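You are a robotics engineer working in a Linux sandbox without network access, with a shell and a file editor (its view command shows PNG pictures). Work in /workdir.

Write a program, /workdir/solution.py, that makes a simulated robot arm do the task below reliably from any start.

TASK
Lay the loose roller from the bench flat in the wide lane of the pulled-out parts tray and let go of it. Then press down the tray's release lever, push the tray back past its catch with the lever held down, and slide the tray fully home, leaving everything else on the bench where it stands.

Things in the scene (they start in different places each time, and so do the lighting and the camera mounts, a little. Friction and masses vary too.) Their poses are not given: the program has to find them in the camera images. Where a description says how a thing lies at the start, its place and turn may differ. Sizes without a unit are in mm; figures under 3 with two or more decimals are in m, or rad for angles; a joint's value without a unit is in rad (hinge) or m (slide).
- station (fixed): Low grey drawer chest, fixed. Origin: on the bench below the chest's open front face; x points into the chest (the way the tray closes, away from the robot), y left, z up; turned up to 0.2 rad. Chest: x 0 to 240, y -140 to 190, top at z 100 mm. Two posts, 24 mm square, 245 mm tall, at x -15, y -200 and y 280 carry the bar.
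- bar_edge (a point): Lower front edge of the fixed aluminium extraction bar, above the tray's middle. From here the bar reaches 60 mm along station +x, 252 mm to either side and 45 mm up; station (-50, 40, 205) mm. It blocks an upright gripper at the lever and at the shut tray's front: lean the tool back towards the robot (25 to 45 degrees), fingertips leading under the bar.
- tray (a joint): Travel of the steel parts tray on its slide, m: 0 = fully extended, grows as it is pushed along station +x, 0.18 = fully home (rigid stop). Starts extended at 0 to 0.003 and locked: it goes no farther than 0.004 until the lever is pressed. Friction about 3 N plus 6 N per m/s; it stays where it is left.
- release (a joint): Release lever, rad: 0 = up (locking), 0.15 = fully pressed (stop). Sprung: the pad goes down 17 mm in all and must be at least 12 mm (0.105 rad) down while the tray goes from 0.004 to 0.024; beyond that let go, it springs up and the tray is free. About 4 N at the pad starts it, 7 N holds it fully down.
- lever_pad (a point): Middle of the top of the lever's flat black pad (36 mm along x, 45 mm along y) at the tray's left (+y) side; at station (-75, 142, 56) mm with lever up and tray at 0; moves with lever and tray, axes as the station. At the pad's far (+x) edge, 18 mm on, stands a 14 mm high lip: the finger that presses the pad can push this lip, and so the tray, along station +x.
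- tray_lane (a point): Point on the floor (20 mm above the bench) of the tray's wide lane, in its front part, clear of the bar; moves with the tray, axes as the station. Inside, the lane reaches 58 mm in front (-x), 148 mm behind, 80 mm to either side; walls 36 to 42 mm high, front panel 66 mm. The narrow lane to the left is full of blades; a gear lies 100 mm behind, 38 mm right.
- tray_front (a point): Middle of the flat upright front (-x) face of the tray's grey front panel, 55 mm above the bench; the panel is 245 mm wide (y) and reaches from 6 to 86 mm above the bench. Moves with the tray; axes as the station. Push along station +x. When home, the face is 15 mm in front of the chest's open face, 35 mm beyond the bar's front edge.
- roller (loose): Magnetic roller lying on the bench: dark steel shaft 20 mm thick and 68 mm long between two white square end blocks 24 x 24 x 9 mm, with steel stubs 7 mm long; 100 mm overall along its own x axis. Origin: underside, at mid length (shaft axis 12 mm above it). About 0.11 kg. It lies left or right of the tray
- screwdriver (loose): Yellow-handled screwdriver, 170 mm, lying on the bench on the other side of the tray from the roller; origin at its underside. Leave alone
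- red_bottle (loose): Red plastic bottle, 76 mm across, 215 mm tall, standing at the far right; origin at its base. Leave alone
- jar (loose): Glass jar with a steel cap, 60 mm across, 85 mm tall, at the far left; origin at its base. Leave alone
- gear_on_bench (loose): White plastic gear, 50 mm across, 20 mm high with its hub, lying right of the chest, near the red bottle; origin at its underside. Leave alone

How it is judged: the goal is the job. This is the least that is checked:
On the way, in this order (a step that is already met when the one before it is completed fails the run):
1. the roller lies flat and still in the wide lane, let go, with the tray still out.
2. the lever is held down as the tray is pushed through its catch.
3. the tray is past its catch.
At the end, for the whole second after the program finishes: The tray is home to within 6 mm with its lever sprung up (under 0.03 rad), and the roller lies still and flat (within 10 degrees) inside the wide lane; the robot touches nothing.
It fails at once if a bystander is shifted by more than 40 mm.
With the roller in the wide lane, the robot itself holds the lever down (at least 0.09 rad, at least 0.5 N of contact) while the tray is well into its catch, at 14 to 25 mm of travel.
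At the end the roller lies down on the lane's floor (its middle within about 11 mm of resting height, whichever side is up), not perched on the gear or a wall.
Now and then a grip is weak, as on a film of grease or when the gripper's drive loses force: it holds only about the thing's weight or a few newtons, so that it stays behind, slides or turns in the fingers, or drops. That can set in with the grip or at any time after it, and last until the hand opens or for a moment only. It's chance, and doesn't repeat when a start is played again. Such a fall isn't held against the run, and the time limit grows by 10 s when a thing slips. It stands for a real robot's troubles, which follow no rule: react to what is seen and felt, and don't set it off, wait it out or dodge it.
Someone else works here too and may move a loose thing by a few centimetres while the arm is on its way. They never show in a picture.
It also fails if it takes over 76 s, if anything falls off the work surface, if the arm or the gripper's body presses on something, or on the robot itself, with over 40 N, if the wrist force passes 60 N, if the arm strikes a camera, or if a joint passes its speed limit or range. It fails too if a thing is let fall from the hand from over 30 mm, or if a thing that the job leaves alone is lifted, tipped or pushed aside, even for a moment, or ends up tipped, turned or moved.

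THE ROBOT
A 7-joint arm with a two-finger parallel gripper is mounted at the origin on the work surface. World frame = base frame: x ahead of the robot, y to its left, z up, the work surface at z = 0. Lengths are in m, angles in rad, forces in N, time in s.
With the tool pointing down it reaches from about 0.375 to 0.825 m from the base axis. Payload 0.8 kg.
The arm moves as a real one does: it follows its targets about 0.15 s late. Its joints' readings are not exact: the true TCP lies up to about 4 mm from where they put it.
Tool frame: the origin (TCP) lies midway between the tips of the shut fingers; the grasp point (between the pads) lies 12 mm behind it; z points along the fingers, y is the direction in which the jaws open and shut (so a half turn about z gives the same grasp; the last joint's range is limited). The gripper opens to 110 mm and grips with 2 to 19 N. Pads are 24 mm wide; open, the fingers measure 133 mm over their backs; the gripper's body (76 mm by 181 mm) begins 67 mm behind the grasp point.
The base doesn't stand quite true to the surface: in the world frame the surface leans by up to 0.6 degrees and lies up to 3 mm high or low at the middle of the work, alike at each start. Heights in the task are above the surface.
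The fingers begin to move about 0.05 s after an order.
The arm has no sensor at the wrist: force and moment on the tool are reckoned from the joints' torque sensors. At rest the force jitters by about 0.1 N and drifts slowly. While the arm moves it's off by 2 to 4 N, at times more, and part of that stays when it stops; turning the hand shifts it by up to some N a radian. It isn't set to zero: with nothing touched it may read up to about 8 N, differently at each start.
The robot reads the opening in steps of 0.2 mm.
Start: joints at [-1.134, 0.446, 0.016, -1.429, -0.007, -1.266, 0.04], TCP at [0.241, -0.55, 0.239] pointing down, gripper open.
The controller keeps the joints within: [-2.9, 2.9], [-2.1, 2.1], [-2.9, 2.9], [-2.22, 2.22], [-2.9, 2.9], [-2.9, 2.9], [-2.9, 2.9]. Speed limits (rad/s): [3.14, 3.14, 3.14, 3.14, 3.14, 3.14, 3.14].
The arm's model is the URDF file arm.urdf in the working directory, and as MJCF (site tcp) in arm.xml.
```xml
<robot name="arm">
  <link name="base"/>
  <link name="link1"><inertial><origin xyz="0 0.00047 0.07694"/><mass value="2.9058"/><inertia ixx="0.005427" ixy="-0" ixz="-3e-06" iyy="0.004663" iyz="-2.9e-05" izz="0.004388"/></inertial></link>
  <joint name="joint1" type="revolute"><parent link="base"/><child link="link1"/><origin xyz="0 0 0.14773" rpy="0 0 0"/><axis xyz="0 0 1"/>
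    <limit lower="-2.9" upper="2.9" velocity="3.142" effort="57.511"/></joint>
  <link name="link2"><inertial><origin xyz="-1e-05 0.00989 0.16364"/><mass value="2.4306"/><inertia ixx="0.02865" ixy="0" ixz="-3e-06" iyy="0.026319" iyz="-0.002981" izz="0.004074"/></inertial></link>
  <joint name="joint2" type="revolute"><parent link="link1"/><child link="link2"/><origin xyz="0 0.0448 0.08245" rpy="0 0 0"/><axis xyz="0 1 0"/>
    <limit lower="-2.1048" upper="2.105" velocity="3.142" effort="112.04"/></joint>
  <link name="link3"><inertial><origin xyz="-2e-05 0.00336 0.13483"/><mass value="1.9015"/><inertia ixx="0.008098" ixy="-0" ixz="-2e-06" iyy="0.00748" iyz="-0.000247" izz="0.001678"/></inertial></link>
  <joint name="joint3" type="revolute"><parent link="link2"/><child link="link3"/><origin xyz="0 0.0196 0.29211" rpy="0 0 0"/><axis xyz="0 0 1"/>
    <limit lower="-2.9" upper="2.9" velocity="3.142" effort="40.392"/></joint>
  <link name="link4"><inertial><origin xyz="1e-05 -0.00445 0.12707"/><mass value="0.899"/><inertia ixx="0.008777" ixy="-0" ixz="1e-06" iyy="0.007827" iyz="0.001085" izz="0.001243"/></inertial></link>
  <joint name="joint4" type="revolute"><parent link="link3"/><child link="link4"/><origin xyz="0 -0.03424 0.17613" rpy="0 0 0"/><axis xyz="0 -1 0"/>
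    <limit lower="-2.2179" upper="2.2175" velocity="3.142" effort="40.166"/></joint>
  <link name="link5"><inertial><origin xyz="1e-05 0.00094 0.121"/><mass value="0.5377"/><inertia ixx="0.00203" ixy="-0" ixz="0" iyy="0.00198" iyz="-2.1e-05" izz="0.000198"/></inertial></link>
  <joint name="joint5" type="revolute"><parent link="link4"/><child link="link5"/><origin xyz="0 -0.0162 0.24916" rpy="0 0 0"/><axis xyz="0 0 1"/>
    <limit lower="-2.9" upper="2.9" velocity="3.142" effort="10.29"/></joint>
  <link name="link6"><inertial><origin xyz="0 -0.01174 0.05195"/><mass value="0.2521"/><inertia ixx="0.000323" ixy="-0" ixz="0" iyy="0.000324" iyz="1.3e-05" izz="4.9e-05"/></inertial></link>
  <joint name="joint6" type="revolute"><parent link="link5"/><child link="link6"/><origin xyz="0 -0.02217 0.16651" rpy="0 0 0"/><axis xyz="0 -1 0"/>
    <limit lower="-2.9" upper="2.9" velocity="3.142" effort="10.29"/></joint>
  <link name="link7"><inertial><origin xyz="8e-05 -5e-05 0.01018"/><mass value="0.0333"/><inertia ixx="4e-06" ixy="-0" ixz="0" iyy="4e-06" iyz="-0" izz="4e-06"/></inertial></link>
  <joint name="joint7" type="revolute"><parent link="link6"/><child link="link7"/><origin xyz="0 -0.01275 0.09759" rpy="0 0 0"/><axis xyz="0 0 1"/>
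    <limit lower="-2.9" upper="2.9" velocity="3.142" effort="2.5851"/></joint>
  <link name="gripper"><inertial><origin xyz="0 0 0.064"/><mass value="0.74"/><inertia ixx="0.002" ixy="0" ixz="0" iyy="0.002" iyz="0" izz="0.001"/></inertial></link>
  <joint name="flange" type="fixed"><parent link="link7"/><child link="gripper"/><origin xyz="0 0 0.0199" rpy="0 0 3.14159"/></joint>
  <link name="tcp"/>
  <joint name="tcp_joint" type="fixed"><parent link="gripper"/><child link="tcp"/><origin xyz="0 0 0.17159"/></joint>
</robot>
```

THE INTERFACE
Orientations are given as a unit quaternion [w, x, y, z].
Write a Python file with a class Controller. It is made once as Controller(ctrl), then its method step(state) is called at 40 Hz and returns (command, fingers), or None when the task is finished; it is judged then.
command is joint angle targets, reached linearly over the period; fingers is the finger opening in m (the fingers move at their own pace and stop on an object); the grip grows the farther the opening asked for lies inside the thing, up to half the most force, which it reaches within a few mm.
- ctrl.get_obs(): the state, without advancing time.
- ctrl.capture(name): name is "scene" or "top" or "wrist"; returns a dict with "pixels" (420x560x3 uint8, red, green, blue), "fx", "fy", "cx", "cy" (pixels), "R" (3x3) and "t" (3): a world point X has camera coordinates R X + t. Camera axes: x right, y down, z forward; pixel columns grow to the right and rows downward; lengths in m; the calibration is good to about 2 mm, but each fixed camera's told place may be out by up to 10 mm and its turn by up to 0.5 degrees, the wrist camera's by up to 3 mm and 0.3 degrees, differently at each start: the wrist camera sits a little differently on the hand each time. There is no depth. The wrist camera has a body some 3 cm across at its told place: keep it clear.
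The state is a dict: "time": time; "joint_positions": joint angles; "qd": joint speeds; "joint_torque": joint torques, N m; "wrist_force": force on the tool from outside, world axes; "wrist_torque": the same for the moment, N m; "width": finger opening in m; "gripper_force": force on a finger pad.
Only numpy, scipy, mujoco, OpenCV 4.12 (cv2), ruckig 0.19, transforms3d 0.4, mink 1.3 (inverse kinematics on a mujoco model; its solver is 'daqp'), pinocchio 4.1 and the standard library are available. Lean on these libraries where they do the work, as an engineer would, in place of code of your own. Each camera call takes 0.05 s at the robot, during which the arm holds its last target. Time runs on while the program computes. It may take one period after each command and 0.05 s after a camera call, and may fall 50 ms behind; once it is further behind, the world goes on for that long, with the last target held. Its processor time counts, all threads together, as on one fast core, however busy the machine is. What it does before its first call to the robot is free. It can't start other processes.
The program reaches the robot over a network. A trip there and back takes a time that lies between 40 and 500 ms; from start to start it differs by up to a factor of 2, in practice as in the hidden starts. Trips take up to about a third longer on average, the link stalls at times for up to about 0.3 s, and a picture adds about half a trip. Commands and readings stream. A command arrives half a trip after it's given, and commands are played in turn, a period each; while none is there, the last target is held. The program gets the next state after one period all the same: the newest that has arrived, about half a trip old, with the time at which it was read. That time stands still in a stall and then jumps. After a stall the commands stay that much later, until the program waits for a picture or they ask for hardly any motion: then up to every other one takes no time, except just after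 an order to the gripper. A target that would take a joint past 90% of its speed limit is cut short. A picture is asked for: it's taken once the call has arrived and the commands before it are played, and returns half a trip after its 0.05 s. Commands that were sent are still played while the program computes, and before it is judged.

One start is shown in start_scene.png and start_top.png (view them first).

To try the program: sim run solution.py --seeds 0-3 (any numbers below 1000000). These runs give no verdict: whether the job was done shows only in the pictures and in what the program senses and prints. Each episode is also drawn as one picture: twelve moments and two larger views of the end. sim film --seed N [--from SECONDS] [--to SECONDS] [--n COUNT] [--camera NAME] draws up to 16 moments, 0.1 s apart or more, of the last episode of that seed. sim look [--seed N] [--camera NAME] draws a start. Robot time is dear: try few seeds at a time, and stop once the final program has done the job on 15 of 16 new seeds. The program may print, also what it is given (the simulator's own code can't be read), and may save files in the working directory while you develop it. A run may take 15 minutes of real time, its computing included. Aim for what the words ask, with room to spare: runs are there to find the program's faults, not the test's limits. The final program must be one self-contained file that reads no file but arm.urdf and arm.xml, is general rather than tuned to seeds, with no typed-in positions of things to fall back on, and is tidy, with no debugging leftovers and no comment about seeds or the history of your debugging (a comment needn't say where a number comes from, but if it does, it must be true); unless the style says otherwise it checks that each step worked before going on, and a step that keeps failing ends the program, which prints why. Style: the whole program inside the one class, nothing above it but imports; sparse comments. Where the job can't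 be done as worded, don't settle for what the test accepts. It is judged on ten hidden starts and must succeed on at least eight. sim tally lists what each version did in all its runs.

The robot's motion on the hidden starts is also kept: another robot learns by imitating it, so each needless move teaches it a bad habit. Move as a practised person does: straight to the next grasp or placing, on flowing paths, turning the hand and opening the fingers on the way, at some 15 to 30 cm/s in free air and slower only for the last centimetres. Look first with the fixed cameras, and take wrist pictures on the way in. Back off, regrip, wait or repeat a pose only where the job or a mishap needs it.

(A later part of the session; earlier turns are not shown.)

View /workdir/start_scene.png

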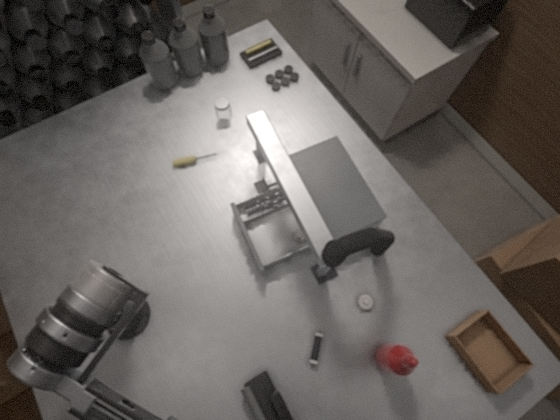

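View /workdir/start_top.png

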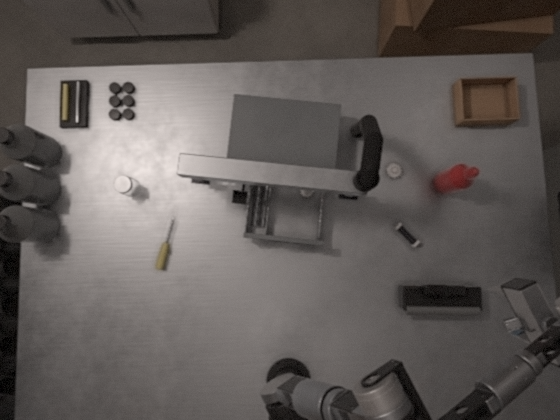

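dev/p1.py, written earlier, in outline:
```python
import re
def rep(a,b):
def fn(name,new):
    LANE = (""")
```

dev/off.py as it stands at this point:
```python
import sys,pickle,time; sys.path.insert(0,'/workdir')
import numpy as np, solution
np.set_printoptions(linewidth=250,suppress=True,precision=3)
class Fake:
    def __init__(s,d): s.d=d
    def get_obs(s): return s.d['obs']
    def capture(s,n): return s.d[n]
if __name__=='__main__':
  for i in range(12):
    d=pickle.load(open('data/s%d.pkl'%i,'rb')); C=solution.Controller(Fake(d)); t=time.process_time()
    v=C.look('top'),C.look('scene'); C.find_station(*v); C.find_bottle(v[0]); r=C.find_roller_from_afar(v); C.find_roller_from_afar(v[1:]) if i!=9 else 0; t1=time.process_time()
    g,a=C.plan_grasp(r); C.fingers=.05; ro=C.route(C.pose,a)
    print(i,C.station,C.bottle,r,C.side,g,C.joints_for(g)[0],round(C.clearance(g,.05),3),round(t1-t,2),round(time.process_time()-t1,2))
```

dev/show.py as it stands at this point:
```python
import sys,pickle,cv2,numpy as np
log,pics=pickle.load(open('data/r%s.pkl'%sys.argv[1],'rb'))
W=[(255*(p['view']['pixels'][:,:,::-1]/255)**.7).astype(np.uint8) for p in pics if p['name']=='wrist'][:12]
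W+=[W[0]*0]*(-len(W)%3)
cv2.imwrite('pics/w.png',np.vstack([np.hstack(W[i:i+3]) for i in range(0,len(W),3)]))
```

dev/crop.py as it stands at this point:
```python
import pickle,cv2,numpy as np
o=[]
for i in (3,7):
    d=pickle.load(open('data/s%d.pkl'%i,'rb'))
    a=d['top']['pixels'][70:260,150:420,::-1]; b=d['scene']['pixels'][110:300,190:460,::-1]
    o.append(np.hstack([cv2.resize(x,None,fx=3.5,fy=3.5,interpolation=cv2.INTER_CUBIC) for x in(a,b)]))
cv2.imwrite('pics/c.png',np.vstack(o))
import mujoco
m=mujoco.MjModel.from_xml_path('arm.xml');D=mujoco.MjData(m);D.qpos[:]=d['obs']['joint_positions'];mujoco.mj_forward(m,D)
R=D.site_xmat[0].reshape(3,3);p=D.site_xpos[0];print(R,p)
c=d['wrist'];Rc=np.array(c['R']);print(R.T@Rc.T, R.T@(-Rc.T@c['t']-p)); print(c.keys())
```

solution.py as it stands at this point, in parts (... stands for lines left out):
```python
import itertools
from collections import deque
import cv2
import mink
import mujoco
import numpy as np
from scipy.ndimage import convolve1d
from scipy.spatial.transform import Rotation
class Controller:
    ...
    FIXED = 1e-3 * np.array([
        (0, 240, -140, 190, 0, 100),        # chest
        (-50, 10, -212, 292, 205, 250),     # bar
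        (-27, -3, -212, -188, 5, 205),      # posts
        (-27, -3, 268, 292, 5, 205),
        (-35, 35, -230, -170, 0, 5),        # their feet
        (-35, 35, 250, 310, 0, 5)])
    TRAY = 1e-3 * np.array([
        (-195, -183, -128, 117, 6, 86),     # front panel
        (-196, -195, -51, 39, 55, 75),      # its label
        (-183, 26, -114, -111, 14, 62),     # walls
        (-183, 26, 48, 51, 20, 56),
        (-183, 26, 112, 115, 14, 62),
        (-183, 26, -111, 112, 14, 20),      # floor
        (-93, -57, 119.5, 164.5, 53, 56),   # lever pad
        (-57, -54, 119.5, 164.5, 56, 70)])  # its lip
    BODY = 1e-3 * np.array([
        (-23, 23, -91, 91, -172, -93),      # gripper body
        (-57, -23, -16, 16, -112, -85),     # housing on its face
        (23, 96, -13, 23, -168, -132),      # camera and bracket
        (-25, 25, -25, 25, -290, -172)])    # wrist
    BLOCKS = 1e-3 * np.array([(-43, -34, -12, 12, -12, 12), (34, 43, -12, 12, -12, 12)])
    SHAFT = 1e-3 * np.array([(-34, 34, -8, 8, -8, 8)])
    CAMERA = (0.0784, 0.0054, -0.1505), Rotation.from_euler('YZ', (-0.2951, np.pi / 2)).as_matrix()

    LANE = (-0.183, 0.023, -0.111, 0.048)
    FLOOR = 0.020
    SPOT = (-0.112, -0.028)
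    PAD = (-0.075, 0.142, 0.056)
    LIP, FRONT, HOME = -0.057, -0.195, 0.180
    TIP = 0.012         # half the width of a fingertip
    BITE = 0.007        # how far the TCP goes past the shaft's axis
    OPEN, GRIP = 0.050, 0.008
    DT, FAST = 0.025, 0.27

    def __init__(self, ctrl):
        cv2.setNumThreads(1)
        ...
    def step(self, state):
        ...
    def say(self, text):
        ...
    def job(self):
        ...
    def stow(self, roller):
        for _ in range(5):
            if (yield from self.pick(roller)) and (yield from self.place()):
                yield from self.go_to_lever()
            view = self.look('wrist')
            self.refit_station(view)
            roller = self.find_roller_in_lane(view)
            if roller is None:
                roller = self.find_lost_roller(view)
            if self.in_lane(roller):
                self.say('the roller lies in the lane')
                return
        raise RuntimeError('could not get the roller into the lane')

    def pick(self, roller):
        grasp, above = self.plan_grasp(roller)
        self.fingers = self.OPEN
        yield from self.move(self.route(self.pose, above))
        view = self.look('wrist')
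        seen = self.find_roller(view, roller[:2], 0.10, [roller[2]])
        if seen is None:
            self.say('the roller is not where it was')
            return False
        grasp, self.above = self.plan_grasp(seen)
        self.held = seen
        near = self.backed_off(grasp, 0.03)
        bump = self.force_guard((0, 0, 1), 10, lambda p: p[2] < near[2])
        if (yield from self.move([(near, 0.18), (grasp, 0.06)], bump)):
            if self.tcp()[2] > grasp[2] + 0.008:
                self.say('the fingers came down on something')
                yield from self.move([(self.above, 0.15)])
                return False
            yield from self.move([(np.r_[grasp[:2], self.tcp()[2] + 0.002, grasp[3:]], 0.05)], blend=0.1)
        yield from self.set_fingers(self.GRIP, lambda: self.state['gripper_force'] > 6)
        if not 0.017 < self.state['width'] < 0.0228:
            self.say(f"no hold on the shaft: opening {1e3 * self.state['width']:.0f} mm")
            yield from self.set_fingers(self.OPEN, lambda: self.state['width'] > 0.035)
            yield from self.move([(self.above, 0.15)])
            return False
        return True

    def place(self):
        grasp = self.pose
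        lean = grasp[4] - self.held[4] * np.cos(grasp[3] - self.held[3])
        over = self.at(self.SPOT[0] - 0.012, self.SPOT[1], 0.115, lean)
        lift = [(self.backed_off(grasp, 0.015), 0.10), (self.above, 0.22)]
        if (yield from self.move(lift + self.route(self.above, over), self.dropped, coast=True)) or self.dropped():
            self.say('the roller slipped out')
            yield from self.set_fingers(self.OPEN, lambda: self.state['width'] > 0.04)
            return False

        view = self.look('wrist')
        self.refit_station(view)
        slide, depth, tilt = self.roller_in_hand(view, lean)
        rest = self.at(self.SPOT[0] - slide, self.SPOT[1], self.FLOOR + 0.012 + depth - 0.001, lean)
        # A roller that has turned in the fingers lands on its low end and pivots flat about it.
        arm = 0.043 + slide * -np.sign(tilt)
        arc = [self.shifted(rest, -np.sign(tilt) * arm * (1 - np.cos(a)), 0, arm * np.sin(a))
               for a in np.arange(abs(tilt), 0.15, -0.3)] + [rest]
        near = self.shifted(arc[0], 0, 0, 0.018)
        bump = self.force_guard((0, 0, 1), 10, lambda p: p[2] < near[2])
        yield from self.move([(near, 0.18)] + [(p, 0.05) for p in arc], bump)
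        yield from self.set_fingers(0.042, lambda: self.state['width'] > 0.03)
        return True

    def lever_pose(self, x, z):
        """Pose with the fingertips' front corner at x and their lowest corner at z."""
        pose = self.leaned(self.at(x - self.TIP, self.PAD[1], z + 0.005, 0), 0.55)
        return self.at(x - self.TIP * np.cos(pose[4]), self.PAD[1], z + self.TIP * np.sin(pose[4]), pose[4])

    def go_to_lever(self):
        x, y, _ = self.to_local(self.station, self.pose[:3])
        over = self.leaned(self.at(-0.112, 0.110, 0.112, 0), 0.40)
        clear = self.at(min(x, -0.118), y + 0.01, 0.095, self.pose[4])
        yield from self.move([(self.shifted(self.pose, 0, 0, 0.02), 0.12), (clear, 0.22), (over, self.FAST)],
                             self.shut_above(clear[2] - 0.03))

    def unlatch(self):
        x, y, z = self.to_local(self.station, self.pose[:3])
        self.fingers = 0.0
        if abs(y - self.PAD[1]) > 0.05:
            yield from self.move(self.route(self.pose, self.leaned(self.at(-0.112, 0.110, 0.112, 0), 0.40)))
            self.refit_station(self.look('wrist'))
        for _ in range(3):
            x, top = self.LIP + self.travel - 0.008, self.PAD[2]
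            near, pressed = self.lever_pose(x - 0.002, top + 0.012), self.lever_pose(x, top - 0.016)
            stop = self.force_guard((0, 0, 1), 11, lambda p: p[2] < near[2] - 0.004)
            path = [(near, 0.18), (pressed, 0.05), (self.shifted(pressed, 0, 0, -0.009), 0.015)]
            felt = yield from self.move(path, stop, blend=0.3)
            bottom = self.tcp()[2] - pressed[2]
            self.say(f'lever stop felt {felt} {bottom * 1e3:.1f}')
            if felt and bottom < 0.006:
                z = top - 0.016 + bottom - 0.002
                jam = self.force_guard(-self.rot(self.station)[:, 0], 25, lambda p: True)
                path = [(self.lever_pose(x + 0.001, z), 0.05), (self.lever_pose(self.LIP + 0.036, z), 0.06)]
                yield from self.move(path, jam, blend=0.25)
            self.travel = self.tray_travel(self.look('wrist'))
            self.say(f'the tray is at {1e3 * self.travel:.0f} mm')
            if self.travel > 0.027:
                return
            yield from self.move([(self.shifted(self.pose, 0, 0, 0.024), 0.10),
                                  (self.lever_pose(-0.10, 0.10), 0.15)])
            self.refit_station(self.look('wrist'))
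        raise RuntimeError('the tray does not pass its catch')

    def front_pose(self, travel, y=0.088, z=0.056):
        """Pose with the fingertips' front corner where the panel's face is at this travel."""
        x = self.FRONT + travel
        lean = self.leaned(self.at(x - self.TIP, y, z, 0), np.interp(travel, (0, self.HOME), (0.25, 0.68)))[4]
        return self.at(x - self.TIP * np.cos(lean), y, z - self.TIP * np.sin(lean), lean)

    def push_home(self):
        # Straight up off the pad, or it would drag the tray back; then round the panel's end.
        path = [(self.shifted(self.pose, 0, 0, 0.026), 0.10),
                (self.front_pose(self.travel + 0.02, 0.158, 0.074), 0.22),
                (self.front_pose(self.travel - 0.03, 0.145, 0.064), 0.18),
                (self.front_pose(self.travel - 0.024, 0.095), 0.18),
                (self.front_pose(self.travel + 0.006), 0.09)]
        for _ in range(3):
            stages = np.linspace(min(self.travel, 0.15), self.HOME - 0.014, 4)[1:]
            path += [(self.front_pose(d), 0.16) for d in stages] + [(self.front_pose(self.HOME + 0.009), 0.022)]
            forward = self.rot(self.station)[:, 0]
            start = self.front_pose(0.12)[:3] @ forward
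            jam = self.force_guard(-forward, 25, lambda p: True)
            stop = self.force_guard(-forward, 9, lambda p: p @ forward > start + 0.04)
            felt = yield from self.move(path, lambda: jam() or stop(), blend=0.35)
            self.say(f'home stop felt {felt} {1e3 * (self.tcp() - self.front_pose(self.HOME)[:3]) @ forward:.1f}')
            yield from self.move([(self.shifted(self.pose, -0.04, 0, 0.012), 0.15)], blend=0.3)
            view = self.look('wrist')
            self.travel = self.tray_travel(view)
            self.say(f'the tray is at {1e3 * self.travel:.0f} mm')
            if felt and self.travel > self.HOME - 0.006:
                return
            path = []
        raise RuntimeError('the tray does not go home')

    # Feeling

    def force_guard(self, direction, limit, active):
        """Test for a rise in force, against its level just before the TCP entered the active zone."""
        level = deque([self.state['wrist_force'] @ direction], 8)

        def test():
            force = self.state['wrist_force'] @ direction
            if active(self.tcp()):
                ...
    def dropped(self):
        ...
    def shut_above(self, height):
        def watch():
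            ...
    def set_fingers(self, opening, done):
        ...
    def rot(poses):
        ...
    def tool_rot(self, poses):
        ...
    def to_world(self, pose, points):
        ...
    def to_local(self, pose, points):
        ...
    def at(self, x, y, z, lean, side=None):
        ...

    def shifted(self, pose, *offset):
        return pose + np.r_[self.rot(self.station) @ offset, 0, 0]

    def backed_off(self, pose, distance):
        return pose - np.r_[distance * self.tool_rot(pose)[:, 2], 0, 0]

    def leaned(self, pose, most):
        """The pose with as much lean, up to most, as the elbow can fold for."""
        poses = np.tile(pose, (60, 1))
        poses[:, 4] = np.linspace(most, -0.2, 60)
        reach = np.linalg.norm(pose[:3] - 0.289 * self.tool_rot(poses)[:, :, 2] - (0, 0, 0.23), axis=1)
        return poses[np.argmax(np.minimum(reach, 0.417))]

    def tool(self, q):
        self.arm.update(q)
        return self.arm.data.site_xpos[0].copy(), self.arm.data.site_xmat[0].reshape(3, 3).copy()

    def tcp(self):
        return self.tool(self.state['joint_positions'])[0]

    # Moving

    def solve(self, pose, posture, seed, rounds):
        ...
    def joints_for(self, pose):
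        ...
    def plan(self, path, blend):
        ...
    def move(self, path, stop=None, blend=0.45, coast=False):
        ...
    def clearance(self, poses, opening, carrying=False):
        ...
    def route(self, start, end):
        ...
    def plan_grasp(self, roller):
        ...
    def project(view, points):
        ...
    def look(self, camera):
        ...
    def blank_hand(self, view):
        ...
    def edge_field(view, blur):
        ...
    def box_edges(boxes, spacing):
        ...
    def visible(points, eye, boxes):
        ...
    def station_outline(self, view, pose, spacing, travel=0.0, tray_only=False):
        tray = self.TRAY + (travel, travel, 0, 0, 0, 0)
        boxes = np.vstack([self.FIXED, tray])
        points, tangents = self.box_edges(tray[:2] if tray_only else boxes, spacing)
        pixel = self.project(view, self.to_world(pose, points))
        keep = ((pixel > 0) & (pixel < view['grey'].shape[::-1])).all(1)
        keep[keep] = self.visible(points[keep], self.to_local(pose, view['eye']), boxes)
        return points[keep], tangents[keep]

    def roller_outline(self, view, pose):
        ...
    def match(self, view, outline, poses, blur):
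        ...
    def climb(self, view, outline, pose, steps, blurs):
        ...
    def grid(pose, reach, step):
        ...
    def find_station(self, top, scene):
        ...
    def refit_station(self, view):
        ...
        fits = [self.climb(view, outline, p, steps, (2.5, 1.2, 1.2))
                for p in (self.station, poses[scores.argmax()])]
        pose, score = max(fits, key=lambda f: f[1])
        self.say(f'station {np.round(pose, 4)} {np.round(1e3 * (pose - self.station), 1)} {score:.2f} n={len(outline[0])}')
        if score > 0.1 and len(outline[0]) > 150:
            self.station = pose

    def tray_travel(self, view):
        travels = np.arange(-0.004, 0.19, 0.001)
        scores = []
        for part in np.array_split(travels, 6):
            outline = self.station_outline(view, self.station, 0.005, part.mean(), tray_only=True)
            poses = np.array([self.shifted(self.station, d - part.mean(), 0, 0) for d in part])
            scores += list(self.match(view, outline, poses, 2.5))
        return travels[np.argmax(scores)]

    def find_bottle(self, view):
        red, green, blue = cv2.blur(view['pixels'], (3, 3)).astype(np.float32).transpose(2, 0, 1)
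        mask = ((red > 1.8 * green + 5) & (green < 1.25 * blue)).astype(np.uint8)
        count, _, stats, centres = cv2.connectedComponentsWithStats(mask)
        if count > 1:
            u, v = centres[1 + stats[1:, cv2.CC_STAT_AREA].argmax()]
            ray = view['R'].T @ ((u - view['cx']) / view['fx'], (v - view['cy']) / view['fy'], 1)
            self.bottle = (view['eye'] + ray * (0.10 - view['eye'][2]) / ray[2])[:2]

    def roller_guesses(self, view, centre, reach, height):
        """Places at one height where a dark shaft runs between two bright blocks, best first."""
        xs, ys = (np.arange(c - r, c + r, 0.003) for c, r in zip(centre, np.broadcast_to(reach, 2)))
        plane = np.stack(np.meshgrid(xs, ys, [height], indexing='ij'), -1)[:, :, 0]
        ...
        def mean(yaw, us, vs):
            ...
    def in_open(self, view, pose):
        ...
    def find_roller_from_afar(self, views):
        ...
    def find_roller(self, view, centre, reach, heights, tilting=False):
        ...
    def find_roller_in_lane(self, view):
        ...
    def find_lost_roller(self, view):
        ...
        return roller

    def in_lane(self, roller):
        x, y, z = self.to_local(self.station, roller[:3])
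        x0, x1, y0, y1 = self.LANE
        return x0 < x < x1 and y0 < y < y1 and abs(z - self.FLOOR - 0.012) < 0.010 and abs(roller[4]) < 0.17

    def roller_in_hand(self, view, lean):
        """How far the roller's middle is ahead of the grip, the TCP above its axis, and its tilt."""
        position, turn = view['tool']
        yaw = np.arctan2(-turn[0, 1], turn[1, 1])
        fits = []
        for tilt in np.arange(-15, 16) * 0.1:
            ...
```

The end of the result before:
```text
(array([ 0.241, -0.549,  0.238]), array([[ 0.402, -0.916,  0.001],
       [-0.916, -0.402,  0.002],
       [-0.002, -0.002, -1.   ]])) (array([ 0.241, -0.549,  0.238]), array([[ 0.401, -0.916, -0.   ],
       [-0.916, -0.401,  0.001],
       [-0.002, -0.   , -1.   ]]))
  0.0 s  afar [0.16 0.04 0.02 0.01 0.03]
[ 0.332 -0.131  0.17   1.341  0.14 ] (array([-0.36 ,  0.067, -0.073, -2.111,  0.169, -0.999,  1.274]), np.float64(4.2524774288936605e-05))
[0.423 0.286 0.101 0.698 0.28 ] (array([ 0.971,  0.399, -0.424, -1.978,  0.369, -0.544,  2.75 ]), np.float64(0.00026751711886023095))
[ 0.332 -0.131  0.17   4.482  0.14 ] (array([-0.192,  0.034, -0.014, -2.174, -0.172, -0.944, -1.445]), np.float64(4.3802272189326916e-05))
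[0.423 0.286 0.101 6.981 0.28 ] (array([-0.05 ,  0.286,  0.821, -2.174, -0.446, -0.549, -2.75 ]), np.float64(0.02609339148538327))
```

```bash
cd /workdir; cat > dev/p2.py <<'E'
import sys; sys.path.insert(0,'dev')
import p1; from p1 import rep,fn
fn('leaned','''
    def leaned(self, pose, most):
        """The pose with as much lean, up to most, as the elbow can fold for."""
        poses = np.tile(pose, (30, 1))
        poses[:, 4] = most - 0.03 * np.arange(30)
        reach = np.linalg.norm(pose[:3] - 0.289 * self.tool_rot(poses)[:, :, 2] - (0, 0, 0.23), axis=1)
        for candidate in poses[reach > 0.40][:8]:
            if self.joints_for(candidate)[0][3] > -2.15:
                return candidate
        return poses[0]
''')
fn('place','''
    def place(self):
        grasp = self.pose
        lean = grasp[4] - self.held[4] * np.cos(grasp[3] - self.held[3])
        over = self.leaned(self.at(self.SPOT[0] - 0.012, self.SPOT[1], 0.115, 0), lean)
        lift = [(self.backed_off(grasp, 0.015), 0.10), (self.above, 0.22)]
        if (yield from self.move(lift + self.route(self.above, over), self.dropped, coast=True)) or self.dropped():
            self.say('the roller slipped out')
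            yield from self.set_fingers(self.OPEN, lambda: self.state['width'] > 0.04)
            return False

        view = self.look('wrist')
        self.refit_station(view)
        slide, tilt = self.roller_in_hand(view, over[4] - lean)
        rest = self.at(self.SPOT[0] - slide, self.SPOT[1], self.FLOOR + 0.012 - self.BITE - 0.002, lean)
        # A roller that has turned in the fingers lands on its low end and pivots flat about it.
        arm = 0.043 - slide * np.sign(tilt)
        arc = [self.shifted(rest, -np.sign(tilt) * arm * (1 - np.cos(a)), 0, arm * np.sin(a))
               for a in np.arange(abs(tilt), 0.15, -0.3)] + [rest]
        near = self.shifted(arc[0], 0, 0, 0.018)
        bump = self.force_guard((0, 0, 1), 10, lambda p: p[2] < near[2])
        yield from self.move([(near, 0.18)] + [(p, 0.05) for p in arc], bump)
        yield from self.set_fingers(0.042, lambda: self.state['width'] > 0.03)
        return True
''')
fn('unlatch','''
    def unlatch(self):
        self.fingers = 0.0
        for _ in range(3):
            if np.linalg.norm(self.pose[:3] - self.lookout()[:3]) > 0.03:
                yield from self.move(self.route(self.pose, self.lookout()))
                self.look_at_tray()
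            if self.travel > 0.027:
                raise RuntimeError('the tray is past its catch, but not by a press that was felt')
            x, low = self.LIP + self.travel - 0.008, self.PAD[2] - 0.016
            near, pressed = self.lever_pose(x - 0.002, self.PAD[2] + 0.012), self.lever_pose(x, low)
            stop = self.force_guard((0, 0, 1), 11, lambda p: p[2] < near[2] - 0.004)
            path = [(near, 0.18), (pressed, 0.05), (self.shifted(pressed, 0, 0, -0.009), 0.015)]
            felt = yield from self.move(path, stop, blend=0.3)
            off = self.tcp()[2] - pressed[2]
            self.say(f'lever stop felt {felt} {off * 1e3:.1f}')
            if felt and off < 0.006:
                low += off - 0.001
                jam = self.force_guard(-self.rot(self.station)[:, 0], 20, lambda p: True)
                path = [(self.lever_pose(x + 0.001, low), 0.05), (self.lever_pose(self.LIP + self.PUSH, low), 0.07)]
                jammed = yield from self.move(path, jam, blend=0.25)
                if not jammed and (yield from self.wait(lambda: np.hypot(*(self.tcp() - self.pose[:3])[:2]) < 0.004, 0.8)):
                    self.travel = self.PUSH
                    self.say('the tray is past its catch')
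                    return
            self.say('the lever did not free the tray')
            yield from self.move([(self.shifted(self.pose, 0, 0, 0.024), 0.10), (self.lookout(), 0.18)])
            self.look_at_tray()
        raise RuntimeError('the tray does not pass its catch')
''')
fn('go_to_lever','''
    def lookout(self):
        """Pose on the way to the lever that shows both the lane and the pad."""
        return self.leaned(self.at(-0.112, 0.110, 0.112, 0), 0.40)

    def go_to_lever(self):
        x, y, _ = self.to_local(self.station, self.pose[:3])
        clear = self.leaned(self.at(min(x, -0.118), y + 0.01, 0.095, 0), self.pose[4])
        yield from self.move([(self.shifted(self.pose, 0, 0, 0.02), 0.12), (clear, 0.22), (self.lookout(), self.FAST)],
                             self.shut_above(clear[2] - 0.03))
''')
fn('push_home','''
    def push_home(self):
        # Straight up off the pad, or it would drag the tray back; then round the panel's end.
        path = [(self.shifted(self.pose, 0, 0, 0.028), 0.10),
                (self.front_pose(self.travel + 0.02, 0.158, 0.076), 0.22),
                (self.front_pose(self.travel - 0.03, 0.145, 0.064), 0.18),
                (self.front_pose(self.travel - 0.024, 0.095), 0.18),
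                (self.front_pose(self.travel + 0.006), 0.09)]
        forward = self.rot(self.station)[:, 0]
        for _ in range(3):
            stages = np.linspace(min(self.travel, 0.15), self.HOME - 0.014, 4)[1:]
            path += [(self.front_pose(d), 0.16) for d in stages] + [(self.front_pose(self.HOME + 0.009), 0.022)]
            home = self.front_pose(self.HOME)[:3] @ forward
            start = self.state['wrist_force'][:2]
            stop = self.force_guard(-forward, 7, lambda p: p @ forward > home - 0.015)
            felt = yield from self.move(path, lambda: stop() or np.hypot(*(self.state['wrist_force'][:2] - start)) > 22,
                                        blend=0.35)
            short = home - self.tcp() @ forward
            self.say(f'home stop felt {felt} {-1e3 * short:.1f}')
            if short > 0.03:
                raise RuntimeError('the hand met something on the way home')
            yield from self.move([(self.shifted(self.pose, -0.045, 0, 0.012), 0.15)], blend=0.3)
            self.travel = self.tray_travel(self.look('wrist'))
            self.say(f'the tray is at {1e3 * self.travel:.0f} mm')
            if felt and short < 0.006:
                return
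            path = []
        raise RuntimeError('the tray does not go home')
''')
fn('set_fingers','''
    def wait(self, done, seconds):
        for _ in range(round(seconds / self.DT)):
            if done():
                return True
            yield
        return False

    def set_fingers(self, opening, done):
        self.fingers = opening
        yield from self.wait(done, 1.2)
''')
fn('tray_travel','''
    def tray_travel(self, view):
        forward = np.r_[self.rot(self.station)[:, 0], 0, 0]
        fits = []
        for travel in np.arange(0, 0.19, 0.02):
            outline = self.station_outline(view, self.station, 0.006, travel, tray_only=True)
            shifts = np.arange(-0.01, 0.01, 0.001)
            scores = self.match(view, outline, self.station + shifts[:, None] * forward, 2.5)
            fits.append((scores.max() * np.sqrt(len(outline[0])), travel + shifts[scores.argmax()]))
        self.say(f'{np.round(fits, 3).T}')
        return max(fits)[1]

    def look_at_tray(self):
        view = self.look('wrist')
        self.travel = max(0.0, self.tray_travel(view))
        self.refit_station(view)
''')
rep("tray[:2] if tray_only","tray if tray_only")
rep("    TIP = 0.012 ","    PUSH = 0.036        # travel given to the tray with the lever down\n    TIP = 0.012 ")
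fn('roller_in_hand','''
    def roller_in_hand(self, view, expected):
        """How far the roller's middle has slid ahead of the grip, and how far it has tilted."""
        position, turn = view['tool']
        yaw = np.arctan2(-turn[0, 1], turn[1, 1])
        grips = np.array(list(itertools.product(np.arange(-12, 13, 2), (-1.5, 0, 1.5), (1, 4, 7, 10)))) * (0.002, 0.001, 0.001)
        fits = []
        for tilt in np.arange(-10, 11) * 0.15:
            pose = np.array([*position, yaw, expected + tilt])
            axes = np.pad([self.rot(pose)[:, 0], turn[:, 1], -turn[:, 2]], ((0, 0), (0, 2)))
            poses = pose + grips @ axes
            scores = self.match(view, self.roller_outline(view, poses.mean(0)), poses, 2.5)
            fits.append((scores.max() * (1 - 0.15 * abs(tilt)), grips[scores.argmax(), 0], tilt))
        score, slide, tilt = max(fits)
        self.say(f'in hand {score:.2f} {slide:.3f} {tilt:.2f} {np.round([f[0] for f in fits], 2)}')
        return slide, tilt
''')
open('solution.py','w').write(p1.s)
E
python dev/p2.py; cat > dev/t3.py <<'E'
import sys; sys.path.insert(0,'dev')
from off import *
import cv2
def load(key,i):
    log,pics=pickle.load(open('data/r%s.pkl'%key,'rb')); p=[p for p in pics if p['name']=='wrist'][i]
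    C=solution.Controller(Fake({'obs':p['obs'],'wrist':p['view']})); C.station=p['station'].copy(); C.side=p['side']; C.pose=p['pose']
    return C,C.look('wrist')
def draw(C,v,items,k=2):
    im=cv2.resize((255*(v['pixels'][:,:,::-1]/255)**.7).astype(np.uint8),None,fx=k,fy=k,interpolation=cv2.INTER_CUBIC)
    for P,o,col in items:
        for u in C.project(v,C.to_world(P,o[0])): cv2.circle(im,(int(round((u[0]+.5)*k-.5)),int(round((u[1]+.5)*k-.5))),1,col,-1)
    return im
if __name__=='__main__':
  ims=[]
  for i in range(1,5):
    C,v=load('455203',i); t=time.process_time()
    if i==1: C.roller_in_hand(v,0)
    if i<3: C.refit_station(v)
    d=C.tray_travel(v); print(d,time.process_time()-t)
    ims.append(draw(C,v,[(C.station,C.station_outline(v,C.station,.003,d),(0,255,0))]))
  cv2.imwrite('pics/c.png',np.vstack([np.hstack(ims[:2]),np.hstack(ims[2:])]))
E
python dev/t3.py
```

View /workdir/pics/c.png

```text
  6.6 s  in hand 0.15 -0.008 0.00 [ 0.06  0.06  0.07  0.01 -0.    0.02  0.01  0.08  0.09  0.09  0.15  0.14  0.1   0.09  0.08  0.07  0.08  0.08  0.07  0.07  0.07]
  6.6 s  station [ 0.669 -0.009 -0.001  0.184  0.   ] [ 4.5 -5.  -0.5  4.   0. ] 0.25 n=414
  6.6 s  [[ 5.699  3.581  2.81   2.586  1.058  0.664 -0.2   -0.324  0.252  0.433]
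 [-0.     0.019  0.049  0.05   0.075  0.105  0.122  0.141  0.169  0.172]]
-8.673617379884035e-18 0.06841034700000004
 10.1 s  station [ 0.669 -0.009 -0.004  0.186  0.   ] [ 0.  0. -4.  2.  0.] 0.25 n=366
 10.1 s  [[4.759 3.564 2.572 2.159 0.272 0.031 0.364 0.322 0.322 0.645]
 [0.001 0.021 0.03  0.05  0.07  0.104 0.125 0.139 0.154 0.178]]
0.0009999999999999905 0.0446710480000001
 12.7 s  [[ 0.753  0.918  0.935  0.822  0.517  0.366  0.552  0.505  0.303  0.044]
 [-0.009  0.021  0.045  0.057  0.07   0.106  0.128  0.13   0.165  0.17 ]]
0.044999999999999984 0.02242751799999998
 16.4 s  [[0.71  0.835 0.776 1.03  1.13  1.928 0.745 0.429 0.274 0.399]
 [0.009 0.012 0.049 0.068 0.089 0.098 0.11  0.136 0.163 0.189]]
0.098 0.02512607900000008
```

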